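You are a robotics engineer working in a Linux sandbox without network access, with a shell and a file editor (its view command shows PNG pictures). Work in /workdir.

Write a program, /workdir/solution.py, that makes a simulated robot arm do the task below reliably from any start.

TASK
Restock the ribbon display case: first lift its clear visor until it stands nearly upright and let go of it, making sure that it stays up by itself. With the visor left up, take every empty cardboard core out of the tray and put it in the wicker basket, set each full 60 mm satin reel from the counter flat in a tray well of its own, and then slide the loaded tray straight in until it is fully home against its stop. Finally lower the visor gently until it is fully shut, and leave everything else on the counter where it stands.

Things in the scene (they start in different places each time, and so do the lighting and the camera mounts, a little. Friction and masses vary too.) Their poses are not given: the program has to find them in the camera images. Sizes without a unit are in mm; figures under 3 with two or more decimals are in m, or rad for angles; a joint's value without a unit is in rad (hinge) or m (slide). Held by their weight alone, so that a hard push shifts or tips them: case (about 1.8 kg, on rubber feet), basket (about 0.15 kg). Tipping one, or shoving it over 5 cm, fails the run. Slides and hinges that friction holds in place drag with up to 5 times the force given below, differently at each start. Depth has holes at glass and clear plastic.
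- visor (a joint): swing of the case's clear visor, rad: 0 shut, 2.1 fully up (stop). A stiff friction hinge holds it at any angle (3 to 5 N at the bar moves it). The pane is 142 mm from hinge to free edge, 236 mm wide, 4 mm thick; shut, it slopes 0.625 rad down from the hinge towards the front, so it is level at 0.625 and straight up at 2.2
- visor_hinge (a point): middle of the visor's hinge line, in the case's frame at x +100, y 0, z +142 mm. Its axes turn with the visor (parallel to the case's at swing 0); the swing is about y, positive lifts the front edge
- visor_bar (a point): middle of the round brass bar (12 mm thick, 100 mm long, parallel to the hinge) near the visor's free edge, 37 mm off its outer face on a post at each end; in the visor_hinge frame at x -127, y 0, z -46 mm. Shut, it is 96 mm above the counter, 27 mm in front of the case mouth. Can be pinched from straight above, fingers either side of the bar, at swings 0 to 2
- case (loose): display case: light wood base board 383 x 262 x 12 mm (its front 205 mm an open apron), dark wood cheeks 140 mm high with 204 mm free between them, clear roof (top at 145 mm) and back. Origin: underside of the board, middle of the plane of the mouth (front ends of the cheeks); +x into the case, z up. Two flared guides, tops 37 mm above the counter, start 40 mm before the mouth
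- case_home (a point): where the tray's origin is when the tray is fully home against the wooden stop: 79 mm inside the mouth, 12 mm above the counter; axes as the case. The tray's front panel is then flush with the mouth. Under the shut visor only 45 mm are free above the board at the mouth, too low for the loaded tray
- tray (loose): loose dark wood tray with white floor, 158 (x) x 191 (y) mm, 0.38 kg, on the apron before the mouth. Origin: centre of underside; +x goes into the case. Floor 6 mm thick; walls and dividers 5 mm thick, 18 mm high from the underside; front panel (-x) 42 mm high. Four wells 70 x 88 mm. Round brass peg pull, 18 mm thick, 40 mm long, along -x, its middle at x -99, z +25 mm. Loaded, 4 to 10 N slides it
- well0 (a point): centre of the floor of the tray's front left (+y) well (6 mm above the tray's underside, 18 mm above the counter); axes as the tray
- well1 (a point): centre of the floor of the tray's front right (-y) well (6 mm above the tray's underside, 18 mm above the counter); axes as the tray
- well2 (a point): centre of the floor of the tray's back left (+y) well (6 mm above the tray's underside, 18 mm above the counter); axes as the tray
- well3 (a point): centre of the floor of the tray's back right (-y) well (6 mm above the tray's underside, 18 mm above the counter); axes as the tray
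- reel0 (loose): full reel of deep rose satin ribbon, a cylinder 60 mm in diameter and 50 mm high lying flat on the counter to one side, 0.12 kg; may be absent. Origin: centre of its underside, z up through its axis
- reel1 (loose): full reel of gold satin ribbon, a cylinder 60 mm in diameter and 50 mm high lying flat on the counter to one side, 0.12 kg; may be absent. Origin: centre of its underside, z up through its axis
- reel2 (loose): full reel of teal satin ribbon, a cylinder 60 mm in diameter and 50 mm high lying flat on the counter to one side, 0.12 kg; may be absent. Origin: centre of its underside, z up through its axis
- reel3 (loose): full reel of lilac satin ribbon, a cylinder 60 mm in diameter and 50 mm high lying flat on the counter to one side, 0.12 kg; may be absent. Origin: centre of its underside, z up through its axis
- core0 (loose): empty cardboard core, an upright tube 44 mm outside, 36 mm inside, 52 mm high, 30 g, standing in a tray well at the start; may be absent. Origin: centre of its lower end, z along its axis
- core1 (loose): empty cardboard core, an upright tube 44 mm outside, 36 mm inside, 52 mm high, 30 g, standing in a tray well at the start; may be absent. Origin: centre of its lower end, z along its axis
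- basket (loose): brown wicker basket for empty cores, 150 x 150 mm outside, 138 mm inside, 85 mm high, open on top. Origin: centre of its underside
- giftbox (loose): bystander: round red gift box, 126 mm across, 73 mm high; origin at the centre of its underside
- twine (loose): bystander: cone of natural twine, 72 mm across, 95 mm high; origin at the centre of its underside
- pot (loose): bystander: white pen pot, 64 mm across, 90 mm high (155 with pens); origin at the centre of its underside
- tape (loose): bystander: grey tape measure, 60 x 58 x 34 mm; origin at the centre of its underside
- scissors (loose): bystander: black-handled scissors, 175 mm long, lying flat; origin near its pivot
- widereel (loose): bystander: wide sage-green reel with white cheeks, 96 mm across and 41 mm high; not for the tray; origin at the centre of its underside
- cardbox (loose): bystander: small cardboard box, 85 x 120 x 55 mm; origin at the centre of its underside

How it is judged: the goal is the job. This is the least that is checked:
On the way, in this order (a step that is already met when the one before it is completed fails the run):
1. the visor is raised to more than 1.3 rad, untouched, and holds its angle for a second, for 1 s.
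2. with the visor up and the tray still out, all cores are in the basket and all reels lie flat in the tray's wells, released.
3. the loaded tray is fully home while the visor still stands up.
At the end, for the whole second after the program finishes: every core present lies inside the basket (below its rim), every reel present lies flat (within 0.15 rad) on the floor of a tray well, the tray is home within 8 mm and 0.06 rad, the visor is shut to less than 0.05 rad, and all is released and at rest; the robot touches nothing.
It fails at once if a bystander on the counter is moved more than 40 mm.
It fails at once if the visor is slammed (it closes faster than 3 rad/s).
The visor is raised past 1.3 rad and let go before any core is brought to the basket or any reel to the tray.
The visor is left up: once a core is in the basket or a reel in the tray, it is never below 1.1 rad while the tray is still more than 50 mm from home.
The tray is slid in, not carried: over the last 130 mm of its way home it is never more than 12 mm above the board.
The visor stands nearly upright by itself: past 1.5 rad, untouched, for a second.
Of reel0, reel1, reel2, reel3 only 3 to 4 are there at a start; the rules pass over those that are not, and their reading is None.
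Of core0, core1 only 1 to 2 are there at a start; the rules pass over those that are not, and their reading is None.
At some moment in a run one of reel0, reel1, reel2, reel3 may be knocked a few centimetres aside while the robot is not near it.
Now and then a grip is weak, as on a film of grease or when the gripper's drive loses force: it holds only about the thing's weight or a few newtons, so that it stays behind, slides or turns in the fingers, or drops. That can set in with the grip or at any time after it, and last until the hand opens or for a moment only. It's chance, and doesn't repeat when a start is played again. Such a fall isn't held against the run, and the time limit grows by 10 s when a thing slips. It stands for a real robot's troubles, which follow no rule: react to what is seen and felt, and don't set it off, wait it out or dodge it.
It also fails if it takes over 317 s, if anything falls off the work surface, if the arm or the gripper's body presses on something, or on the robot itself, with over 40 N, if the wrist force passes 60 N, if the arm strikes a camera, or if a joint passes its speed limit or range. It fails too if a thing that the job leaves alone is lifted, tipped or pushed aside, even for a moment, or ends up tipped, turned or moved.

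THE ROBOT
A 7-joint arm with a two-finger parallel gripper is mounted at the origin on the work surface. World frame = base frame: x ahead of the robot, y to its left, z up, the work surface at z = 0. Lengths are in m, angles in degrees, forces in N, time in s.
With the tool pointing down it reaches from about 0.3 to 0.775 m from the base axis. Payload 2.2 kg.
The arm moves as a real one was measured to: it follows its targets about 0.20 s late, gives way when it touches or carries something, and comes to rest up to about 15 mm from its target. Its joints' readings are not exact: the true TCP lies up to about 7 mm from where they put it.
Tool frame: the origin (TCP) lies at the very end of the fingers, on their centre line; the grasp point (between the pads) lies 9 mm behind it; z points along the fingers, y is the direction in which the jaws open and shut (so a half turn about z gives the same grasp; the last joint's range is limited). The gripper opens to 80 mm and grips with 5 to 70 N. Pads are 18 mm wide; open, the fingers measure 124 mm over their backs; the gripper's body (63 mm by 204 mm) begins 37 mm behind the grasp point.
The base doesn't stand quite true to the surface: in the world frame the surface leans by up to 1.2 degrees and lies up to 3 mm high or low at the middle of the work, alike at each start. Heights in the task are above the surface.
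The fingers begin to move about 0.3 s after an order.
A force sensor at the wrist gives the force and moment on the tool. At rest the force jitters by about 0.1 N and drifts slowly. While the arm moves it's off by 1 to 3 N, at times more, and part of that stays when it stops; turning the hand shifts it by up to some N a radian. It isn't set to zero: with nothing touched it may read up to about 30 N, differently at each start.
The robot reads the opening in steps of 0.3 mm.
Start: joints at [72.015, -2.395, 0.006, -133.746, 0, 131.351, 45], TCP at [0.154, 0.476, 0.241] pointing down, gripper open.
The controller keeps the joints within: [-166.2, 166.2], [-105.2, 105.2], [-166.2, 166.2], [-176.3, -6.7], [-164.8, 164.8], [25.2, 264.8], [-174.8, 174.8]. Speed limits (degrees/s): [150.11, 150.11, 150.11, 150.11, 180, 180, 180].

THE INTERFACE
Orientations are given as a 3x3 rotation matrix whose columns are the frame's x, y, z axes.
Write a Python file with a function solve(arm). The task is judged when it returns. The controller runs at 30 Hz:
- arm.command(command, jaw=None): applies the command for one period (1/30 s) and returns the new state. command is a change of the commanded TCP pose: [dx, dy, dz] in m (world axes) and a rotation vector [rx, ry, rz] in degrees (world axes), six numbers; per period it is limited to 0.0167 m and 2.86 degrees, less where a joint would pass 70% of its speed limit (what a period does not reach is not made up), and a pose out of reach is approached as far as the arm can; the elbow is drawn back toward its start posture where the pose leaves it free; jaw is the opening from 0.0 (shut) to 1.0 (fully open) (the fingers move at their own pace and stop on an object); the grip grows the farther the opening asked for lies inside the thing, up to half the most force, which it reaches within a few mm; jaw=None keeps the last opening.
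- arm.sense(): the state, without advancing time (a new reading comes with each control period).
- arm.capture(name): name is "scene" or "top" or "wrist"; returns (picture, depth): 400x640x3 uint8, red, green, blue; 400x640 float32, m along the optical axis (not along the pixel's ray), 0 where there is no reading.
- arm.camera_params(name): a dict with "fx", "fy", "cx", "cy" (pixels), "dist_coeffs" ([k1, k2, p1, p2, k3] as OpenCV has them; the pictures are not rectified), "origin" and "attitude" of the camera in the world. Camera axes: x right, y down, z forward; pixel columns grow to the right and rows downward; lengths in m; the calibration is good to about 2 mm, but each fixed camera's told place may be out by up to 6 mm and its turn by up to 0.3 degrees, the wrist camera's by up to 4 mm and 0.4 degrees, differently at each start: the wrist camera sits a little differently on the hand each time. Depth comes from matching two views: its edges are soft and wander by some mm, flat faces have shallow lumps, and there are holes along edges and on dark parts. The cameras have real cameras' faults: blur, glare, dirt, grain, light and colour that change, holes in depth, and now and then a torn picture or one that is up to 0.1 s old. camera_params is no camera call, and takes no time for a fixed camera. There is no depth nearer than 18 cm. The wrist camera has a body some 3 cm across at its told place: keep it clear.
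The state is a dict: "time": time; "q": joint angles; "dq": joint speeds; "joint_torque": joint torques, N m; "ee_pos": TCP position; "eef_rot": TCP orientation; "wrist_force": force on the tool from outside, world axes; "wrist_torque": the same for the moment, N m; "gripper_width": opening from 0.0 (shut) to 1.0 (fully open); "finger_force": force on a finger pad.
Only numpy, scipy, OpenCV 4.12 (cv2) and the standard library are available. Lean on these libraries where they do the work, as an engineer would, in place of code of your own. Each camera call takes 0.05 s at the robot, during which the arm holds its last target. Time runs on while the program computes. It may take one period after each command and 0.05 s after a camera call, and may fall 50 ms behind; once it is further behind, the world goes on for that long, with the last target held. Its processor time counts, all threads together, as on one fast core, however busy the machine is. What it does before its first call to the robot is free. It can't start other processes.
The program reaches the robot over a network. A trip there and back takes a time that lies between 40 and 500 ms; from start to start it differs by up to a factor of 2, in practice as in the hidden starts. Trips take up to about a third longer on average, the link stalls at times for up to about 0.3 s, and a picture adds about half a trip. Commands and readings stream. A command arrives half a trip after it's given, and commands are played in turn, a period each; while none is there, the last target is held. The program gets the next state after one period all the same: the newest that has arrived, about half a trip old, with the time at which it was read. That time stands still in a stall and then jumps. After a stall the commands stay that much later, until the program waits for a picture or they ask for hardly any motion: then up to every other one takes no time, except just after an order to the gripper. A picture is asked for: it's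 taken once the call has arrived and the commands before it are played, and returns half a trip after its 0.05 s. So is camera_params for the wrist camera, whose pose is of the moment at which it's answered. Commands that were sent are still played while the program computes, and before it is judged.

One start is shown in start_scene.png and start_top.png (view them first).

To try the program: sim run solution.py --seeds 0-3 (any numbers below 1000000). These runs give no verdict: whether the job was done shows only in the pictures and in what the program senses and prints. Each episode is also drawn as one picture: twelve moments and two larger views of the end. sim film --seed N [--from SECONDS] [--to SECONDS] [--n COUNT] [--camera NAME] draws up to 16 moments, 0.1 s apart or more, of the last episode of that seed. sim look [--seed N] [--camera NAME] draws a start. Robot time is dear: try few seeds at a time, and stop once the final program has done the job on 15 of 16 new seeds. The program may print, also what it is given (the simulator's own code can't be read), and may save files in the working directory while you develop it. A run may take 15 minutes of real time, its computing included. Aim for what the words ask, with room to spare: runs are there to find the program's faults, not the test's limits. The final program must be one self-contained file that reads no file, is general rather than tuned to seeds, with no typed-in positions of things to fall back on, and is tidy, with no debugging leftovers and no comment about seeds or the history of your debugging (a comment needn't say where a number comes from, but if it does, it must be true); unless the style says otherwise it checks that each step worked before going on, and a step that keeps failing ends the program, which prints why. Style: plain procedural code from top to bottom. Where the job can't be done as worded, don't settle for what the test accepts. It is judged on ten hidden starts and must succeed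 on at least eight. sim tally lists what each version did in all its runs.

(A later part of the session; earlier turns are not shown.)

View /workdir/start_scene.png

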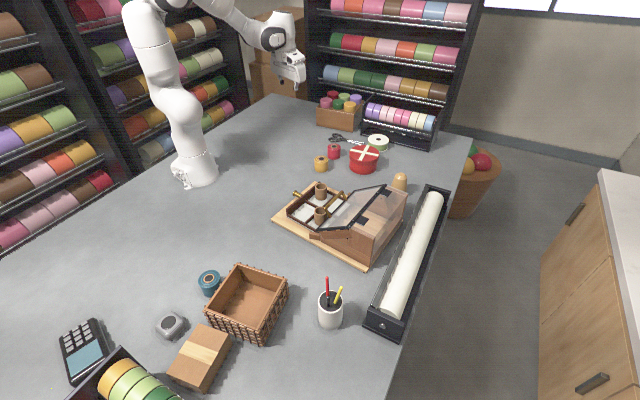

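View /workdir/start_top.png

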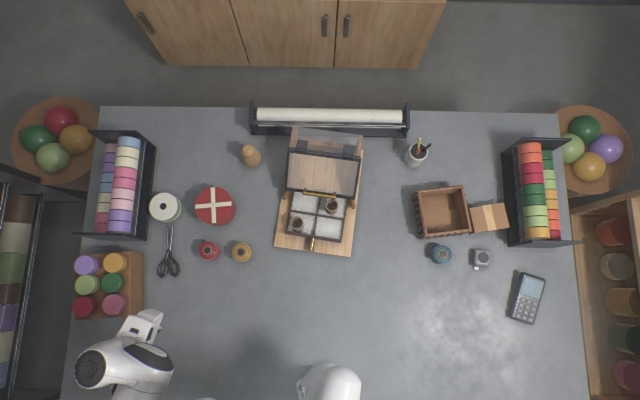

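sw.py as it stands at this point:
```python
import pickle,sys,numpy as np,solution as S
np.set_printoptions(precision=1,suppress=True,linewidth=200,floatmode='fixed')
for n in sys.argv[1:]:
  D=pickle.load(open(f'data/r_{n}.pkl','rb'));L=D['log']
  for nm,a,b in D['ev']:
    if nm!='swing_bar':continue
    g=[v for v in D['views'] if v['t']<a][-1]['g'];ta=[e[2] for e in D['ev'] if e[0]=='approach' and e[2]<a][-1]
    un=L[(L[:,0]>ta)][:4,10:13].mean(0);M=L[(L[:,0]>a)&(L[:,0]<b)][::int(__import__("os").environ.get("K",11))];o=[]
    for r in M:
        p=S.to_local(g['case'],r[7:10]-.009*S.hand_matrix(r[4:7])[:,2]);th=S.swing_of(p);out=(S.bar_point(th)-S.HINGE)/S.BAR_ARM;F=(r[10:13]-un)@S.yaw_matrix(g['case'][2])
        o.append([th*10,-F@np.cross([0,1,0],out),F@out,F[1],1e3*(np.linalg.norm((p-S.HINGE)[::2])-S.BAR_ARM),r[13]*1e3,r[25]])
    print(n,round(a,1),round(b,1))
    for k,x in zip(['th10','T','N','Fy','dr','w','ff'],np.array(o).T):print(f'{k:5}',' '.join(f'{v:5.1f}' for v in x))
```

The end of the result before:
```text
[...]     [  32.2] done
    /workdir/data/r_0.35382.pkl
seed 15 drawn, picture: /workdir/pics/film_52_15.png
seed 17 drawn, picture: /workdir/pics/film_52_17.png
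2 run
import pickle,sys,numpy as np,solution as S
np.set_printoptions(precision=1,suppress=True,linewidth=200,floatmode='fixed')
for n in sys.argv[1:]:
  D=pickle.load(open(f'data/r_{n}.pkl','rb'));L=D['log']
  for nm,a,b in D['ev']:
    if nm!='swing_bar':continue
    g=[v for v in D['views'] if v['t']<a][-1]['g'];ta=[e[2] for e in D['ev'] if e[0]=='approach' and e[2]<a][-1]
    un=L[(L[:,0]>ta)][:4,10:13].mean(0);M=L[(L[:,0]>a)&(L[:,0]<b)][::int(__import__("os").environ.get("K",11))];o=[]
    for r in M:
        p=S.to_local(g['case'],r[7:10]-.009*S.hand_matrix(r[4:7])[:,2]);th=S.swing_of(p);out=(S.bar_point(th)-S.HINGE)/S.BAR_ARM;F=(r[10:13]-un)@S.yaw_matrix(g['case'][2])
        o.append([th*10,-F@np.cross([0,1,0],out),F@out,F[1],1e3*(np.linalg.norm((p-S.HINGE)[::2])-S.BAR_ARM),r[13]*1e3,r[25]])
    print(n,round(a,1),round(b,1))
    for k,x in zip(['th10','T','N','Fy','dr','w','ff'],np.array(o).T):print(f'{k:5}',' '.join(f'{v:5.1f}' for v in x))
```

```bash
cd /workdir && K=6 python3 sw.py 0.35382 0.32344
```

```text
0.35382 14.3 21.3
th10   -0.3  -0.3  -0.3  -0.3  -0.3  -0.3  -0.2   0.3   0.9   1.6   2.2   2.9   3.5   4.1   4.8   5.4   6.1   6.8   7.4   8.0   8.7   9.4  10.1  10.9  11.5  12.3  13.1  13.9  14.9  15.7  16.5  17.1  18.1  19.0  19.8
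T      -2.8  -2.8  -2.8  -0.8   1.8   7.6  10.1   9.6  10.0   9.5   9.8   9.6   9.7   9.4  10.0   9.8   9.7   9.4   9.8   8.9   9.1   9.0   9.3   9.1   8.9   8.0   7.9   7.3   7.6   6.2   5.7   7.0   9.2   9.4   9.0
N       1.9   1.8   1.8   2.8   2.5   0.9   0.6   1.0   1.3   1.2   1.3   1.4   1.2   1.4   1.7   1.9   1.1  -3.6  -5.1  -2.8   0.4  -0.3  -0.7  -1.9  -7.8  -6.5  -4.7  -2.8  -0.7   0.3   1.0   8.6   6.2   6.6   8.2
Fy     -0.1  -0.0   0.0  -0.0   0.0   0.1   0.2   1.0   1.4   1.3   1.1   0.7   0.5   0.8   0.4   0.1   0.8   1.3   1.0   0.9   0.9   0.7   0.2   0.4   0.6   0.5  -0.2   0.6  -0.2  -0.4  -0.3  -0.5  -0.6  -0.4  -1.1
dr     -1.6  -1.6  -1.4  -1.5  -1.4  -1.4  -1.5  -1.7  -1.8  -1.9  -1.9  -1.8  -1.7  -1.5  -1.2  -0.9  -0.5   0.1   0.6   1.1   1.6   1.3   0.8   0.9   1.3   1.4   1.5   1.7   1.9   2.2   2.7   2.9   2.8   4.2   6.2
w      11.3  11.3  11.3  11.3  11.3  11.3  11.3  11.3  11.3  11.3  11.3  11.3  11.3  11.3  11.3  11.3  11.3  11.3  11.6  11.6  11.6  11.6  11.6  11.6  11.3  10.9  10.9  10.9  10.9  10.9  10.9  10.9  11.6  11.6  11.6
ff     16.3  16.3  16.8  17.0  17.0  17.1  17.1  14.4  14.4  14.4  14.4  14.4  14.5  14.5  14.5  14.5  14.4  14.1  13.2  12.3  11.4  10.6   9.8   9.1  24.1  35.0  35.0  35.0  35.0  35.0  35.0  35.0   9.5   9.2   9.1
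0.32344 14.1 21.0
th10   -0.2  -0.2  -0.2  -0.2  -0.2  -0.1   0.3   1.0   1.6   2.3   2.9   3.6   4.2   4.9   5.6   6.2   6.9   7.5   8.1   8.8   9.5  10.2  11.0  11.5  12.3  13.1  14.0  14.8  15.7  16.5  17.3  18.2  18.7  19.4  19.8
T      -2.9  -2.8  -2.9   0.8   7.8   9.9   9.2   9.5  10.1   9.2   9.6  10.0   9.9   9.3  10.0   9.5  10.0  10.1   9.9   9.3   9.3   9.5   9.5   9.0   9.8   8.8   8.1   6.4   6.9   6.5   6.6   8.7   9.0   9.0   7.4
N       2.1   2.1   2.1   3.1   1.1   0.4   1.3   1.8   1.0   1.3   1.6   1.1   2.0   1.4   1.8   1.0  -5.0  -3.9  -0.6   0.6   0.8  -0.8  -2.7  -7.7  -5.2  -4.3  -1.5  -0.7   0.9   2.0   6.5   7.3   5.2   6.6   4.5
Fy      0.2   0.1   0.2   0.2  -0.5   0.4   0.1   0.9   0.7   0.2   1.0   1.2   1.1   1.0   0.3   1.4   0.6   0.5   0.8   0.1  -0.2  -0.3  -0.6   1.3   1.2   1.2   1.0   0.4   0.5   0.4  -0.3   0.3  -1.0  -0.6  -0.2
dr     -1.6  -1.6  -1.4  -1.4  -1.5  -1.5  -1.6  -1.7  -1.7  -1.7  -1.5  -1.3  -1.1  -0.7  -0.3   0.1   0.9   1.3   1.9   2.5   3.2   3.5   3.8   4.1   4.0   4.0   4.0   4.0   4.1   4.1   4.7   5.3   6.2   7.0   7.7
w      11.3  11.3  11.3  11.3  11.3  11.3  11.3  11.3  11.3  11.3  11.3  11.3  11.3  11.3  11.3  11.3  11.3  11.6  11.6  11.6  11.6  11.6  11.6  11.6  10.9  10.9  10.9  10.9  10.9  10.9  10.9  11.6  11.6  11.6  11.6
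ff     16.3  16.3  17.0  17.0  17.1  17.1  14.4  14.3  14.3  14.3  14.3  14.3  14.3  14.3  14.3  14.3  13.5  12.6  11.7  10.9  10.1   9.3   9.0  13.7  35.0  35.0  35.0  35.0  35.0  35.0  35.0   9.3   9.1   9.1   9.0
```

```bash
cd /workdir && awk 'length>120{print FILENAME": "FNR}' solution.py; python3 - <<'E'
import re,ast
s=open('solution.py').read();t=ast.parse(s)
names=[]
for n in t.body:
    if isinstance(n,ast.FunctionDef):names.append(n.name)
    if isinstance(n,ast.Assign):
        for x in ast.walk(n.targets[0]):
            if isinstance(x,ast.Name):names.append(x.id)
print([n for n in names if len(re.findall(r'\b'+n+r'\b',s))<2])
E
grep -n -i -e seed solution.py; sim run solution.py --seeds 100-105 > f1.txt 2>&1; cat f1.txt | cut -c1-160
```

```text
['solve']
662:def identify(points, seed):
663:    """The reel or core, standing or fallen, that best explains the points round `seed`, or None."""
664:    points = one_per_cube(points[np.linalg.norm(points[:, :2] - seed, axis=1) < 0.040], 0.002)
665:    inner = points[np.linalg.norm(points[:, :2] - seed, axis=1) < 0.032]
707:        seed = disc_centre(points[clump, :2])
708:        thing = identify(points[clump], seed)
715:            points = points[~clump | (np.linalg.norm(points[:, :2] - seed, axis=1) > 0.03)]
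seed 100: ran (146.32 s, 3.08 s of it while the program computed)
  peaks (forces smoothed over 0.04 s; joint_speed as a share of its limit): {'wrist_N': 17.93, 'joint_speed': 0.46}
  printed:
    visor at 0.002 rad, case at [ 0.642  0.002 -0.191]
    visor at 2.008 rad, case at [ 0.642  0.002 -0.191]
    0 of 3 reels seated, 0 of 1 cores in the basket
    0 of 3 reels seated, 1 of 1 cores in the basket
    1 of 3 reels seated, 1 of 1 cores in the basket
    2 of 3 reels seated, 1 of 1 cores in the basket
    3 of 3 reels seated, 1 of 1 cores in the basket
    tray 155.1 mm from home, turned 0.071 rad
    tray -2.3 mm from home, turned -0.002 rad
    visor at 2.011 rad, case at [ 0.642  0.002 -0.192]
    visor at 0.002 rad, case at [ 0.642  0.002 -0.192]
    done
seed 101: ran (168.11 s, 3.4 s of it while the program computed)
  peaks (forces smoothed over 0.04 s; joint_speed as a share of its limit): {'wrist_N': 17.0, 'joint_speed': 0.44}
  printed:
    visor at 0.001 rad, case at [0.637 0.014 0.132]
    visor at 1.972 rad, case at [0.637 0.014 0.132]
    0 of 4 reels seated, 0 of 1 cores in the basket
    0 of 4 reels seated, 1 of 1 cores in the basket
    1 of 4 reels seated, 1 of 1 cores in the basket
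    2 of 4 reels seated, 1 of 1 cores in the basket
    3 of 4 reels seated, 1 of 1 cores in the basket
    4 of 4 reels seated, 1 of 1 cores in the basket
    tray 156.5 mm from home, turned -0.065 rad
    tray -1.6 mm from home, turned 0.003 rad
    visor at 1.962 rad, case at [0.639 0.014 0.132]
    visor at 0.002 rad, case at [0.639 0.014 0.132]
    done
seed 102: ran (170.08 s, 3.73 s of it while the program computed)
  peaks (forces smoothed over 0.04 s; joint_speed as a share of its limit): {'wrist_N': 17.57, 'joint_speed': 0.42}
  printed:
    visor at 0.002 rad, case at [ 0.619  0.003 -0.092]
    visor at 1.981 rad, case at [ 0.619  0.003 -0.092]
    0 of 3 reels seated, 0 of 2 cores in the basket
    0 of 3 reels seated, 1 of 2 cores in the basket
    0 of 3 reels seated, 2 of 2 cores in the basket
    1 of 3 reels seated, 2 of 2 cores in the basket
    2 of 3 reels seated, 2 of 2 cores in the basket
    3 of 3 reels seated, 2 of 2 cores in the basket
    tray 157.4 mm from home, turned 0.013 rad
    tray -1.9 mm from home, turned -0.006 rad
    visor at 1.982 rad, case at [ 0.619  0.003 -0.095]
    visor at 0.002 rad, case at [ 0.619  0.003 -0.095]
    done
seed 103: ran (171.79 s, 3.32 s of it while the program computed)
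  peaks (forces smoothed over 0.04 s; joint_speed as a share of its limit): {'wrist_N': 16.51, 'joint_speed': 0.45}
  printed:
    visor at 0.001 rad, case at [ 0.635 -0.014  0.102]
    visor at 2.069 rad, case at [ 0.635 -0.014  0.102]
    0 of 3 reels seated, 0 of 2 cores in the basket
    0 of 3 reels seated, 1 of 2 cores in the basket
    0 of 3 reels seated, 2 of 2 cores in the basket
    1 of 3 reels seated, 2 of 2 cores in the basket
    2 of 3 reels seated, 2 of 2 cores in the basket
    3 of 3 reels seated, 2 of 2 cores in the basket
    tray 162.6 mm from home, turned 0.025 rad
    tray -2.3 mm from home, turned -0.002 rad
    visor at 2.067 rad, case at [ 0.635 -0.014  0.101]
    visor at 0.002 rad, case at [ 0.635 -0.014  0.101]
    done
seed 104: ran (169.27 s, 3.96 s of it while the program computed)
  peaks (forces smoothed over 0.04 s; joint_speed as a share of its limit): {'wrist_N': 19.01, 'joint_speed': 0.46}
  printed:
    visor at 0.003 rad, case at [ 0.642  0.009 -0.158]
    visor at 1.985 rad, case at [ 0.642  0.009 -0.158]
    0 of 4 reels seated, 0 of 1 cores in the basket
    0 of 4 reels seated, 1 of 1 cores in the basket
    1 of 4 reels seated, 1 of 1 cores in the basket
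    2 of 4 reels seated, 1 of 1 cores in the basket
    3 of 4 reels seated, 1 of 1 cores in the basket
    4 of 4 reels seated, 1 of 1 cores in the basket
    tray 159.7 mm from home, turned -0.017 rad
    tray -1.5 mm from home, turned -0.010 rad
    visor at 1.985 rad, case at [ 0.642  0.01  -0.158]
    visor at 0.002 rad, case at [ 0.642  0.01  -0.158]
    done
seed 105: ran (178.48 s, 3.42 s of it while the program computed)
  peaks (forces smoothed over 0.04 s; joint_speed as a share of its limit): {'wrist_N': 19.1, 'joint_speed': 0.44}
  printed:
    visor at 0.003 rad, case at [ 0.636  0.032 -0.017]
    visor at 1.987 rad, case at [ 0.636  0.032 -0.017]
    0 of 4 reels seated, 0 of 1 cores in the basket
    0 of 4 reels seated, 1 of 1 cores in the basket
    a reel slipped from the fingers
    0 of 4 reels seated, 1 of 1 cores in the basket
    1 of 4 reels seated, 1 of 1 cores in the basket
    2 of 4 reels seated, 1 of 1 cores in the basket
    3 of 4 reels seated, 1 of 1 cores in the basket
    4 of 4 reels seated, 1 of 1 cores in the basket
    tray 159.5 mm from home, turned 0.008 rad
    tray -1.8 mm from home, turned 0.002 rad
    visor at 1.972 rad, case at [ 0.638  0.032 -0.015]
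    visor at 0.004 rad, case at [ 0.638  0.032 -0.015]
    done
seed 100 drawn, picture: /workdir/pics/film_58_100.png
seed 101 drawn, picture: /workdir/pics/film_58_101.png
seed 102 drawn, picture: /workdir/pics/film_58_102.png
seed 103 drawn, picture: /workdir/pics/film_58_103.png
seed 104 drawn, picture: /workdir/pics/film_58_104.png
seed 105 drawn, picture: /workdir/pics/film_58_105.png
6 run
```

```bash
cd /workdir && sim tally | tail -3
```

View /workdir/pics/film_58_105.png

```text
version 13, dev.py: 3 runs, on seeds 15-17; peak wrist force 18 N, highest fall 16 mm, largest shift of a thing to be left alone 0 mm
version 14, dev.py: 2 runs, on seeds 15,17; peak wrist force 13 N, highest fall 0 mm, largest shift of a thing to be left alone 0 mm
version 15, solution.py as it stands: 6 runs, on seeds 100-105; peak wrist force 19 N, highest fall 14 mm, largest shift of a thing to be left alone 0 mm
```

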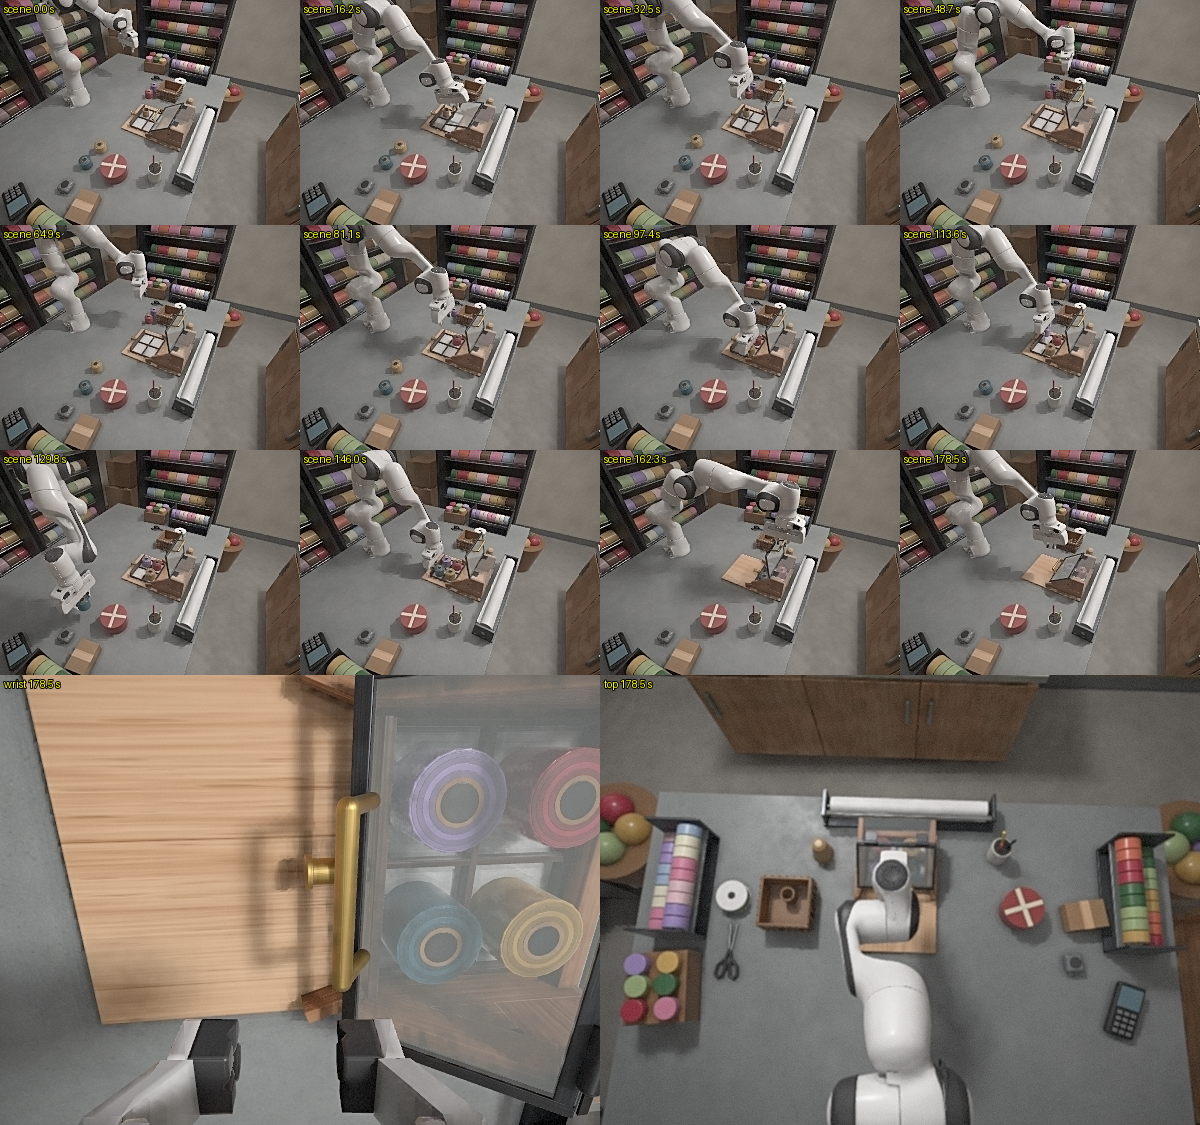

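```bash
cd /workdir && sim run solution.py --seeds 106-115 > f2.txt 2>&1; cat f2.txt | cut -c1-160; sim tally | tail -1
```

```text
seed 106: ran (164.37 s, 3.42 s of it while the program computed)
  peaks (forces smoothed over 0.04 s; joint_speed as a share of its limit): {'wrist_N': 18.15, 'joint_speed': 0.42}
  printed:
    visor at 0.002 rad, case at [ 0.622  0.002 -0.09 ]
    visor at 2.016 rad, case at [ 0.622  0.002 -0.09 ]
    0 of 4 reels seated, 0 of 1 cores in the basket
    0 of 4 reels seated, 1 of 1 cores in the basket
    1 of 4 reels seated, 1 of 1 cores in the basket
    2 of 4 reels seated, 1 of 1 cores in the basket
    3 of 4 reels seated, 1 of 1 cores in the basket
    4 of 4 reels seated, 1 of 1 cores in the basket
    tray 159.1 mm from home, turned 0.003 rad
    tray -1.8 mm from home, turned -0.011 rad
    visor at 2.016 rad, case at [ 0.622  0.002 -0.093]
    visor at 0.002 rad, case at [ 0.622  0.002 -0.093]
    done
seed 107: ran (169.01 s, 3.07 s of it while the program computed)
  peaks (forces smoothed over 0.04 s; joint_speed as a share of its limit): {'wrist_N': 17.64, 'joint_speed': 0.45}
  printed:
    visor at 0.003 rad, case at [ 0.637 -0.007  0.064]
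    visor at 1.972 rad, case at [ 0.637 -0.007  0.064]
    0 of 4 reels seated, 0 of 1 cores in the basket
    0 of 4 reels seated, 1 of 1 cores in the basket
    1 of 4 reels seated, 1 of 1 cores in the basket
    2 of 4 reels seated, 1 of 1 cores in the basket
    3 of 4 reels seated, 1 of 1 cores in the basket
    4 of 4 reels seated, 1 of 1 cores in the basket
    tray 158.7 mm from home, turned 0.091 rad
    tray -1.2 mm from home, turned 0.006 rad
    visor at 1.975 rad, case at [ 0.637 -0.007  0.063]
    visor at 0.001 rad, case at [ 0.637 -0.007  0.063]
    done
seed 108: ran (149.45 s, 3.08 s of it while the program computed)
  peaks (forces smoothed over 0.04 s; joint_speed as a share of its limit): {'wrist_N': 17.78, 'joint_speed': 0.45}
  printed:
    visor at 0.003 rad, case at [ 0.642  0.004 -0.08 ]
    visor at 1.986 rad, case at [ 0.642  0.004 -0.08 ]
    0 of 3 reels seated, 0 of 1 cores in the basket
    0 of 3 reels seated, 1 of 1 cores in the basket
    1 of 3 reels seated, 1 of 1 cores in the basket
    2 of 3 reels seated, 1 of 1 cores in the basket
    3 of 3 reels seated, 1 of 1 cores in the basket
    tray 160.3 mm from home, turned 0.074 rad
    tray -3.2 mm from home, turned -0.003 rad
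    visor at 1.972 rad, case at [ 0.644  0.005 -0.08 ]
    visor at 0.003 rad, case at [ 0.644  0.005 -0.08 ]
    done
seed 109: ran (168.77 s, 3.03 s of it while the program computed)
  peaks (forces smoothed over 0.04 s; joint_speed as a share of its limit): {'wrist_N': 11.79, 'joint_speed': 0.42}
  printed:
    visor at 0.003 rad, case at [0.621 0.014 0.131]
    visor at 2.030 rad, case at [0.621 0.014 0.131]
    0 of 3 reels seated, 0 of 2 cores in the basket
    0 of 3 reels seated, 1 of 2 cores in the basket
    0 of 3 reels seated, 2 of 2 cores in the basket
    1 of 3 reels seated, 2 of 2 cores in the basket
    2 of 3 reels seated, 2 of 2 cores in the basket
    3 of 3 reels seated, 2 of 2 cores in the basket
    tray 161.4 mm from home, turned -0.085 rad
    tray -2.3 mm from home, turned 0.002 rad
    visor at 2.033 rad, case at [0.621 0.015 0.13 ]
    visor at 0.003 rad, case at [0.621 0.015 0.13 ]
    done
seed 110: ran (185.15 s, 4.53 s of it while the program computed)
  peaks (forces smoothed over 0.04 s; joint_speed as a share of its limit): {'wrist_N': 17.92, 'joint_speed': 0.42}
  printed:
    visor at 0.002 rad, case at [0.618 0.027 0.062]
    visor at 1.961 rad, case at [0.621 0.027 0.062]
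    0 of 4 reels seated, 0 of 2 cores in the basket
    0 of 4 reels seated, 1 of 2 cores in the basket
    0 of 4 reels seated, 2 of 2 cores in the basket
    1 of 4 reels seated, 2 of 2 cores in the basket
    2 of 4 reels seated, 2 of 2 cores in the basket
    3 of 4 reels seated, 2 of 2 cores in the basket
    4 of 4 reels seated, 2 of 2 cores in the basket
    tray 159.8 mm from home, turned -0.065 rad
    tray -2.3 mm from home, turned -0.001 rad
    visor at 1.949 rad, case at [0.623 0.028 0.064]
    visor at 0.003 rad, case at [0.623 0.028 0.064]
    done
seed 111: ran (146.72 s, 3.32 s of it while the program computed)
  peaks (forces smoothed over 0.04 s; joint_speed as a share of its limit): {'wrist_N': 17.91, 'joint_speed': 0.45}
  printed:
    visor at 0.003 rad, case at [ 0.637 -0.001  0.023]
    visor at 1.971 rad, case at [ 0.637 -0.001  0.023]
    0 of 3 reels seated, 0 of 1 cores in the basket
    0 of 3 reels seated, 1 of 1 cores in the basket
    1 of 3 reels seated, 1 of 1 cores in the basket
    2 of 3 reels seated, 1 of 1 cores in the basket
    3 of 3 reels seated, 1 of 1 cores in the basket
    tray 157.6 mm from home, turned -0.001 rad
    tray -2.4 mm from home, turned 0.002 rad
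    visor at 1.954 rad, case at [ 0.639 -0.001  0.024]
    visor at 0.002 rad, case at [ 0.639 -0.001  0.024]
    done
seed 112: ran (160.93 s, 3.43 s of it while the program computed)
  peaks (forces smoothed over 0.04 s; joint_speed as a share of its limit): {'wrist_N': 18.51, 'joint_speed': 0.41}
  printed:
    visor at 0.003 rad, case at [ 0.618  0.021 -0.198]
    visor at 2.032 rad, case at [ 0.618  0.021 -0.198]
    0 of 3 reels seated, 0 of 1 cores in the basket
    0 of 3 reels seated, 1 of 1 cores in the basket
    the grip on a reel missed
    0 of 3 reels seated, 1 of 1 cores in the basket
    1 of 3 reels seated, 1 of 1 cores in the basket
    2 of 3 reels seated, 1 of 1 cores in the basket
    3 of 3 reels seated, 1 of 1 cores in the basket
    tray 162.3 mm from home, turned -0.040 rad
    tray -1.7 mm from home, turned -0.002 rad
    visor at 2.030 rad, case at [ 0.618  0.021 -0.195]
    visor at 0.003 rad, case at [ 0.618  0.021 -0.195]
    done
seed 113: ran (169.26 s, 3.8 s of it while the program computed)
  peaks (forces smoothed over 0.04 s; joint_speed as a share of its limit): {'wrist_N': 18.93, 'joint_speed': 0.39}
  printed:
    visor at 0.003 rad, case at [ 0.621 -0.009 -0.047]
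    visor at 1.975 rad, case at [ 0.621 -0.009 -0.047]
    0 of 4 reels seated, 0 of 1 cores in the basket
    0 of 4 reels seated, 1 of 1 cores in the basket
    1 of 4 reels seated, 1 of 1 cores in the basket
    2 of 4 reels seated, 1 of 1 cores in the basket
    3 of 4 reels seated, 1 of 1 cores in the basket
    4 of 4 reels seated, 1 of 1 cores in the basket
    tray 156.0 mm from home, turned -0.029 rad
    tray -2.3 mm from home, turned -0.005 rad
    visor at 1.976 rad, case at [ 0.621 -0.01  -0.051]
    visor at 0.002 rad, case at [ 0.621 -0.01  -0.051]
    done
seed 114: ran (192.33 s, 4.11 s of it while the program computed)
  peaks (forces smoothed over 0.04 s; joint_speed as a share of its limit): {'wrist_N': 18.21, 'joint_speed': 0.45}
  printed:
    visor at 0.003 rad, case at [ 0.638 -0.03   0.052]
    visor at 1.968 rad, case at [ 0.638 -0.03   0.052]
    0 of 4 reels seated, 0 of 1 cores in the basket
    0 of 4 reels seated, 1 of 1 cores in the basket
    1 of 4 reels seated, 1 of 1 cores in the basket
    2 of 4 reels seated, 1 of 1 cores in the basket
    3 of 4 reels seated, 1 of 1 cores in the basket
    a reel slipped from the fingers
    3 of 4 reels seated, 1 of 1 cores in the basket
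    a reel slipped from the fingers
    3 of 4 reels seated, 1 of 1 cores in the basket
    4 of 4 reels seated, 1 of 1 cores in the basket
    tray 157.2 mm from home, turned 0.001 rad
    tray -3.4 mm from home, turned 0.002 rad
    visor at 1.971 rad, case at [ 0.637 -0.03   0.049]
    visor at 0.002 rad, case at [ 0.637 -0.03   0.049]
    done
seed 115: ran (144.5 s, 2.98 s of it while the program computed)
  peaks (forces smoothed over 0.04 s; joint_speed as a share of its limit): {'wrist_N': 13.54, 'joint_speed': 0.42}
  printed:
    visor at 0.002 rad, case at [ 0.62  -0.031  0.142]
    visor at 1.968 rad, case at [ 0.62  -0.031  0.142]
    0 of 3 reels seated, 0 of 1 cores in the basket
    0 of 3 reels seated, 1 of 1 cores in the basket
    1 of 3 reels seated, 1 of 1 cores in the basket
    2 of 3 reels seated, 1 of 1 cores in the basket
    3 of 3 reels seated, 1 of 1 cores in the basket
    tray 156.6 mm from home, turned 0.009 rad
    tray -2.0 mm from home, turned -0.001 rad
    visor at 1.969 rad, case at [ 0.619 -0.032  0.14 ]
    visor at 0.001 rad, case at [ 0.619 -0.032  0.14 ]
    done
seed 106 drawn, picture: /workdir/pics/film_68_106.png
seed 107 drawn, picture: /workdir/pics/film_68_107.png
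seed 108 drawn, picture: /workdir/pics/film_68_108.png
seed 109 drawn, picture: /workdir/pics/film_68_109.png
seed 110 drawn, picture: /workdir/pics/film_68_110.png
seed 111 drawn, picture: /workdir/pics/film_68_111.png
seed 112 drawn, picture: /workdir/pics/film_68_112.png
seed 113 drawn, picture: /workdir/pics/film_68_113.png
seed 114 drawn, picture: /workdir/pics/film_68_114.png
seed 115 drawn, picture: /workdir/pics/film_68_115.png
10 run
version 15, solution.py as it stands: 16 runs, on seeds 100-115; peak wrist force 19 N, highest fall 17 mm, largest shift of a thing to be left alone 0 mm
```

```bash
cd /workdir && python3 - <<'E'
import cv2,glob,numpy as np
ims=[]
for s in range(100,116):
    f=glob.glob(f'pics/film_[56]8_{s}.png')[0];im=cv2.imread(f)[675:]
    im=cv2.resize(im,(900,337),interpolation=cv2.INTER_AREA);cv2.putText(im,str(s),(10,60),0,1.2,(0,0,255),3);ims.append(im)
for k in range(2):
    a=ims[8*k:8*k+8];cv2.imwrite(f'm{k}.png',np.vstack([np.hstack(a[i:i+2]) for i in range(0,8,2)]))
E
```

View /workdir/m0.png

View /workdir/m1.png

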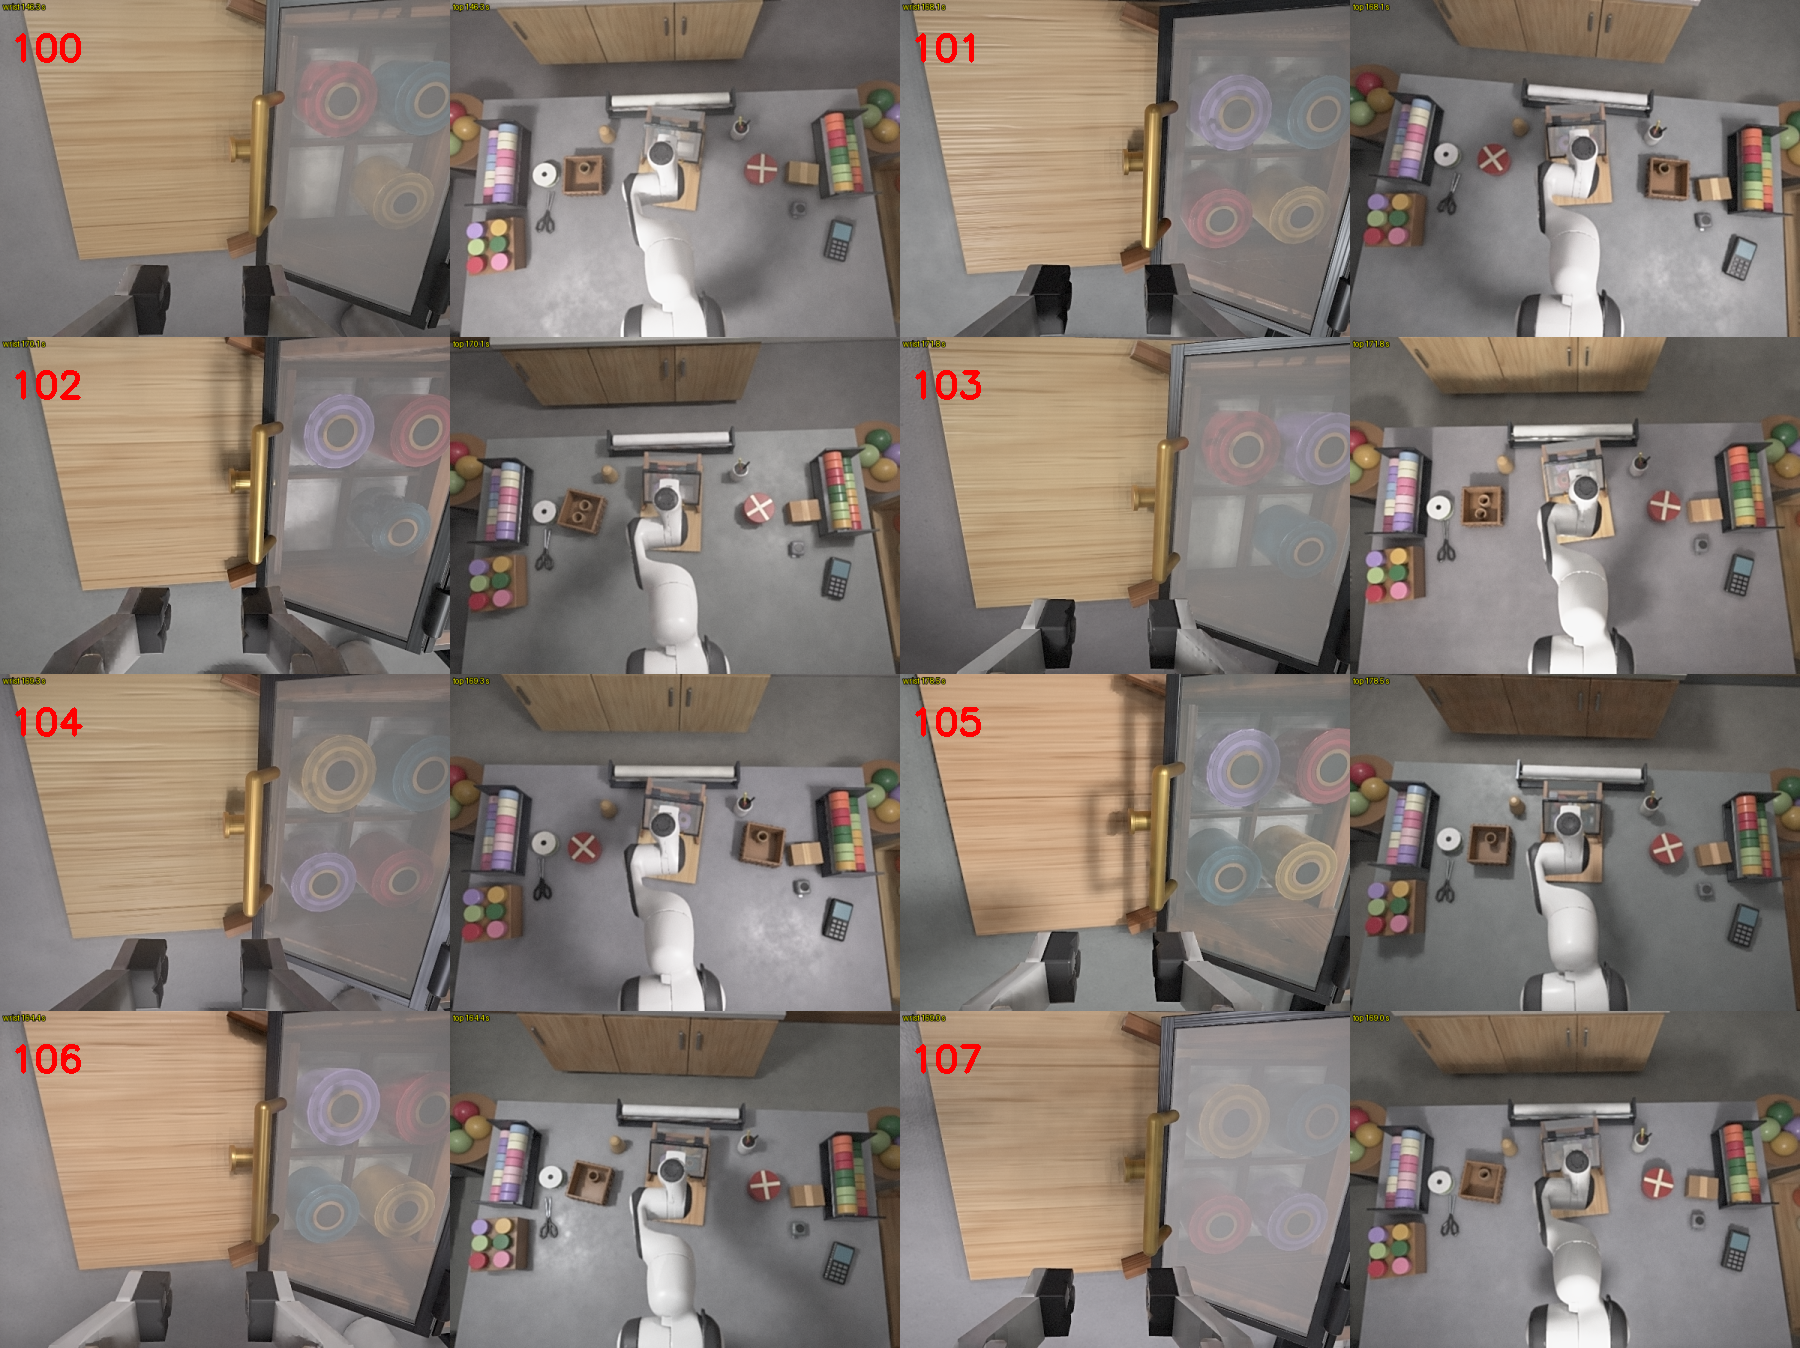

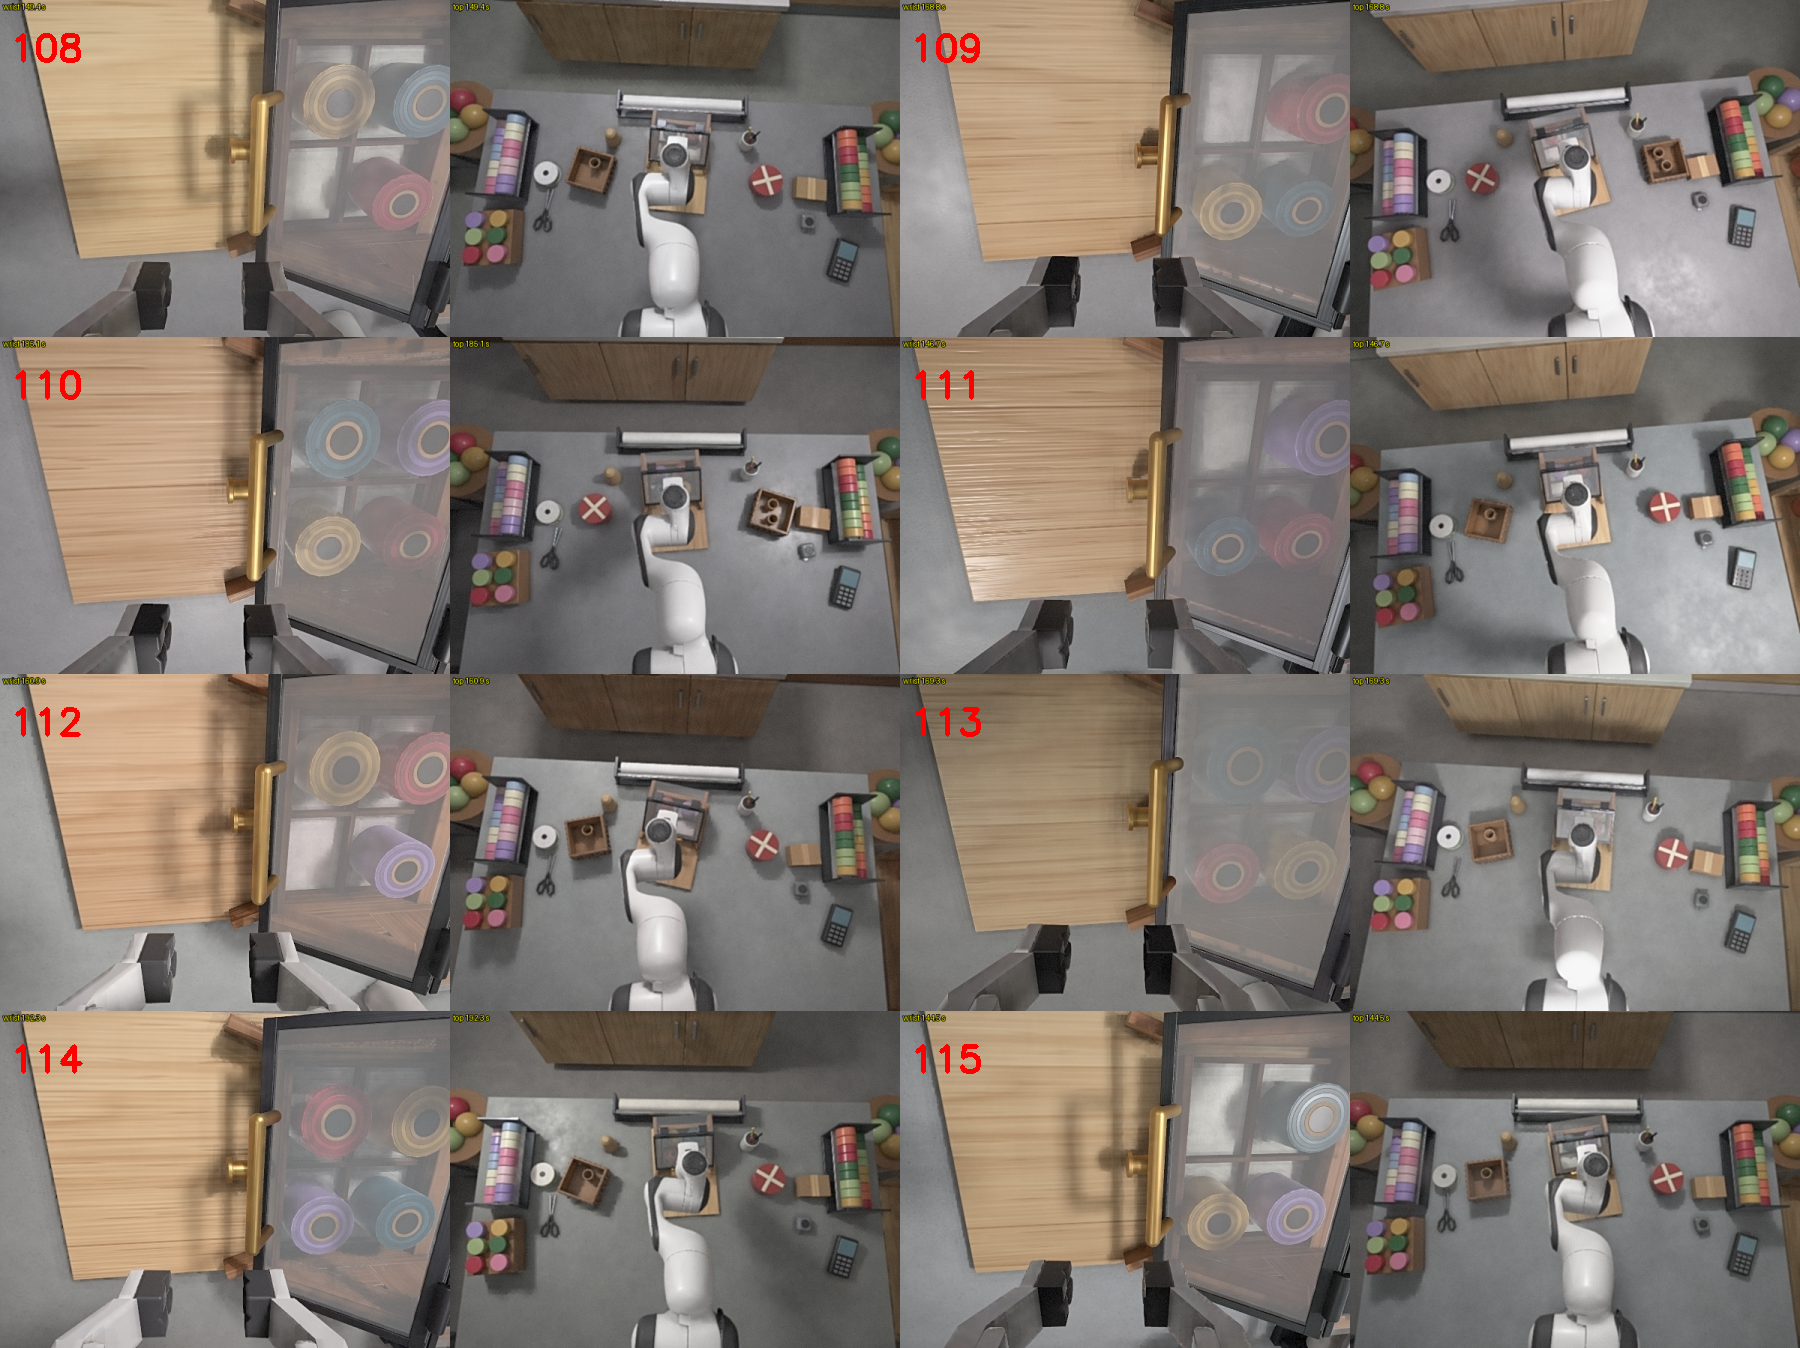

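```bash
cd /workdir && sim film --seed 112 --from 54 --to 72 --n 16 --camera wrist
```

```text
picture: /workdir/pics/part_2_112.png
```

View /workdir/pics/part_2_112.png

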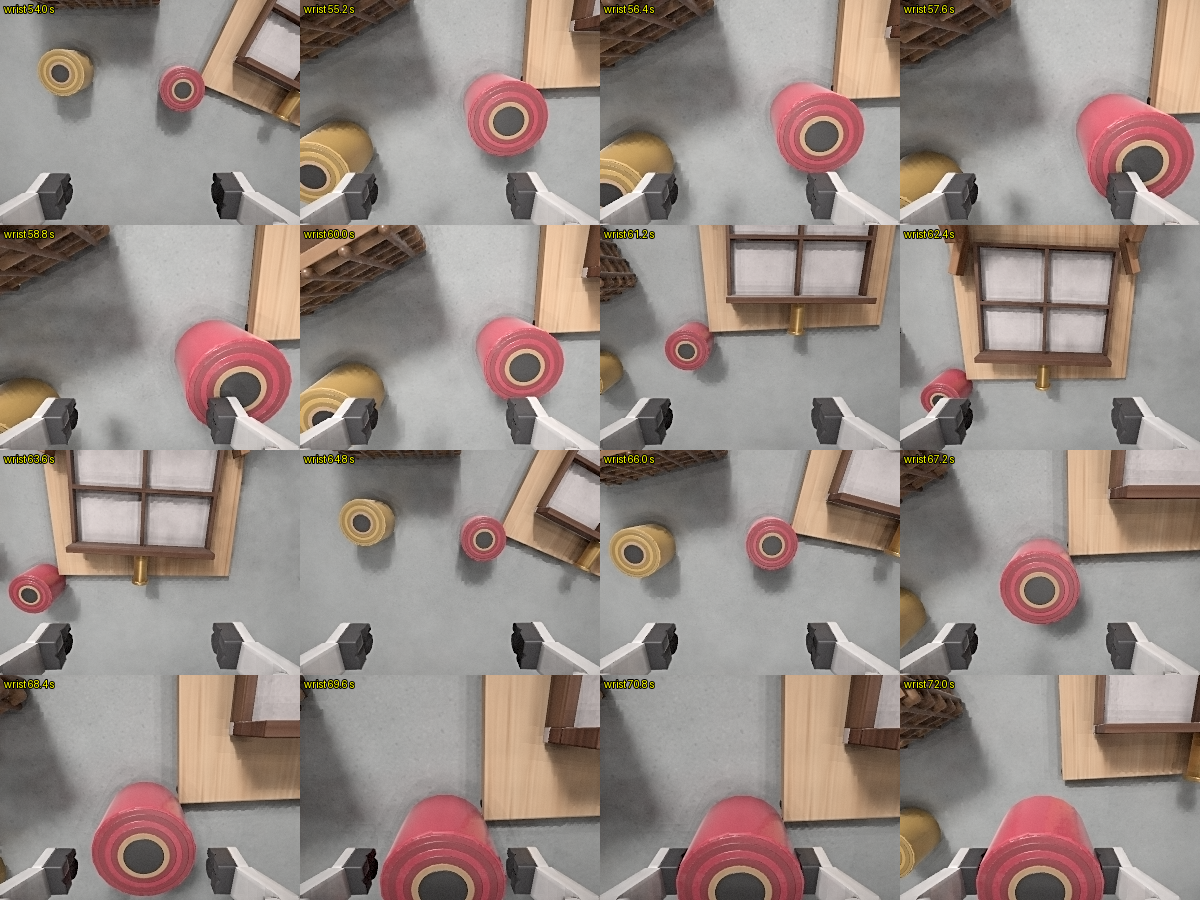

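```bash
cd /workdir && sim film --seed 112 --from 52.4 --to 54.6 --n 12 --camera wrist
```

```text
picture: /workdir/pics/part_3_112.png
```

View /workdir/pics/part_3_112.png

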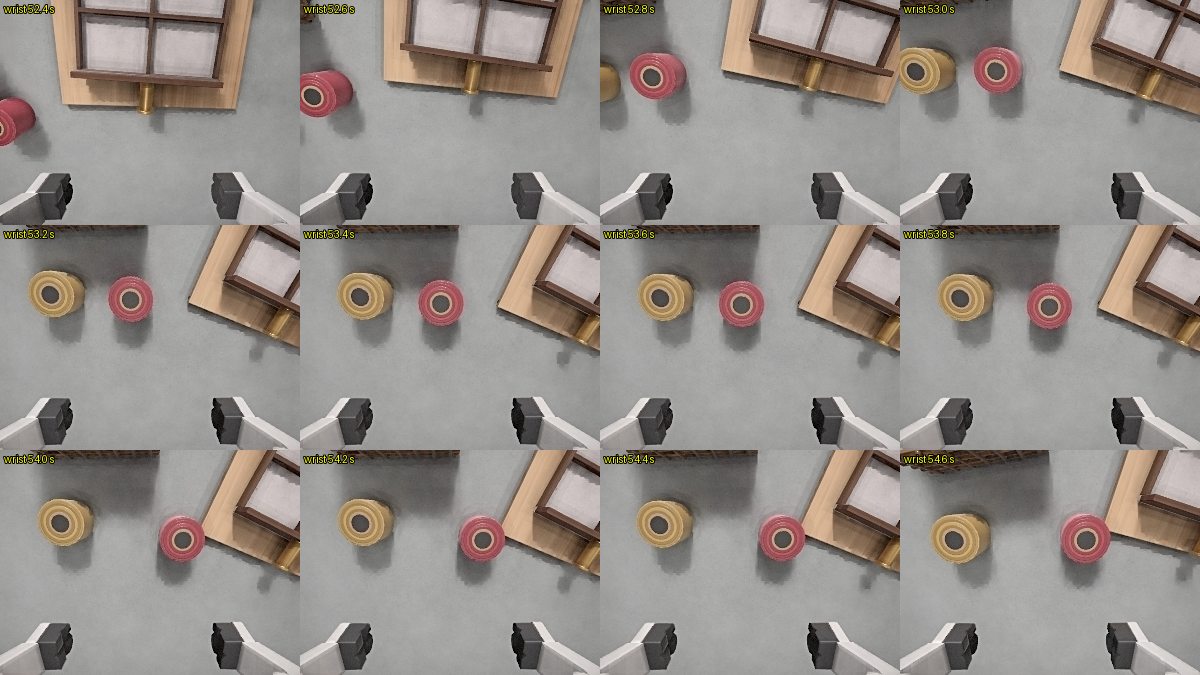

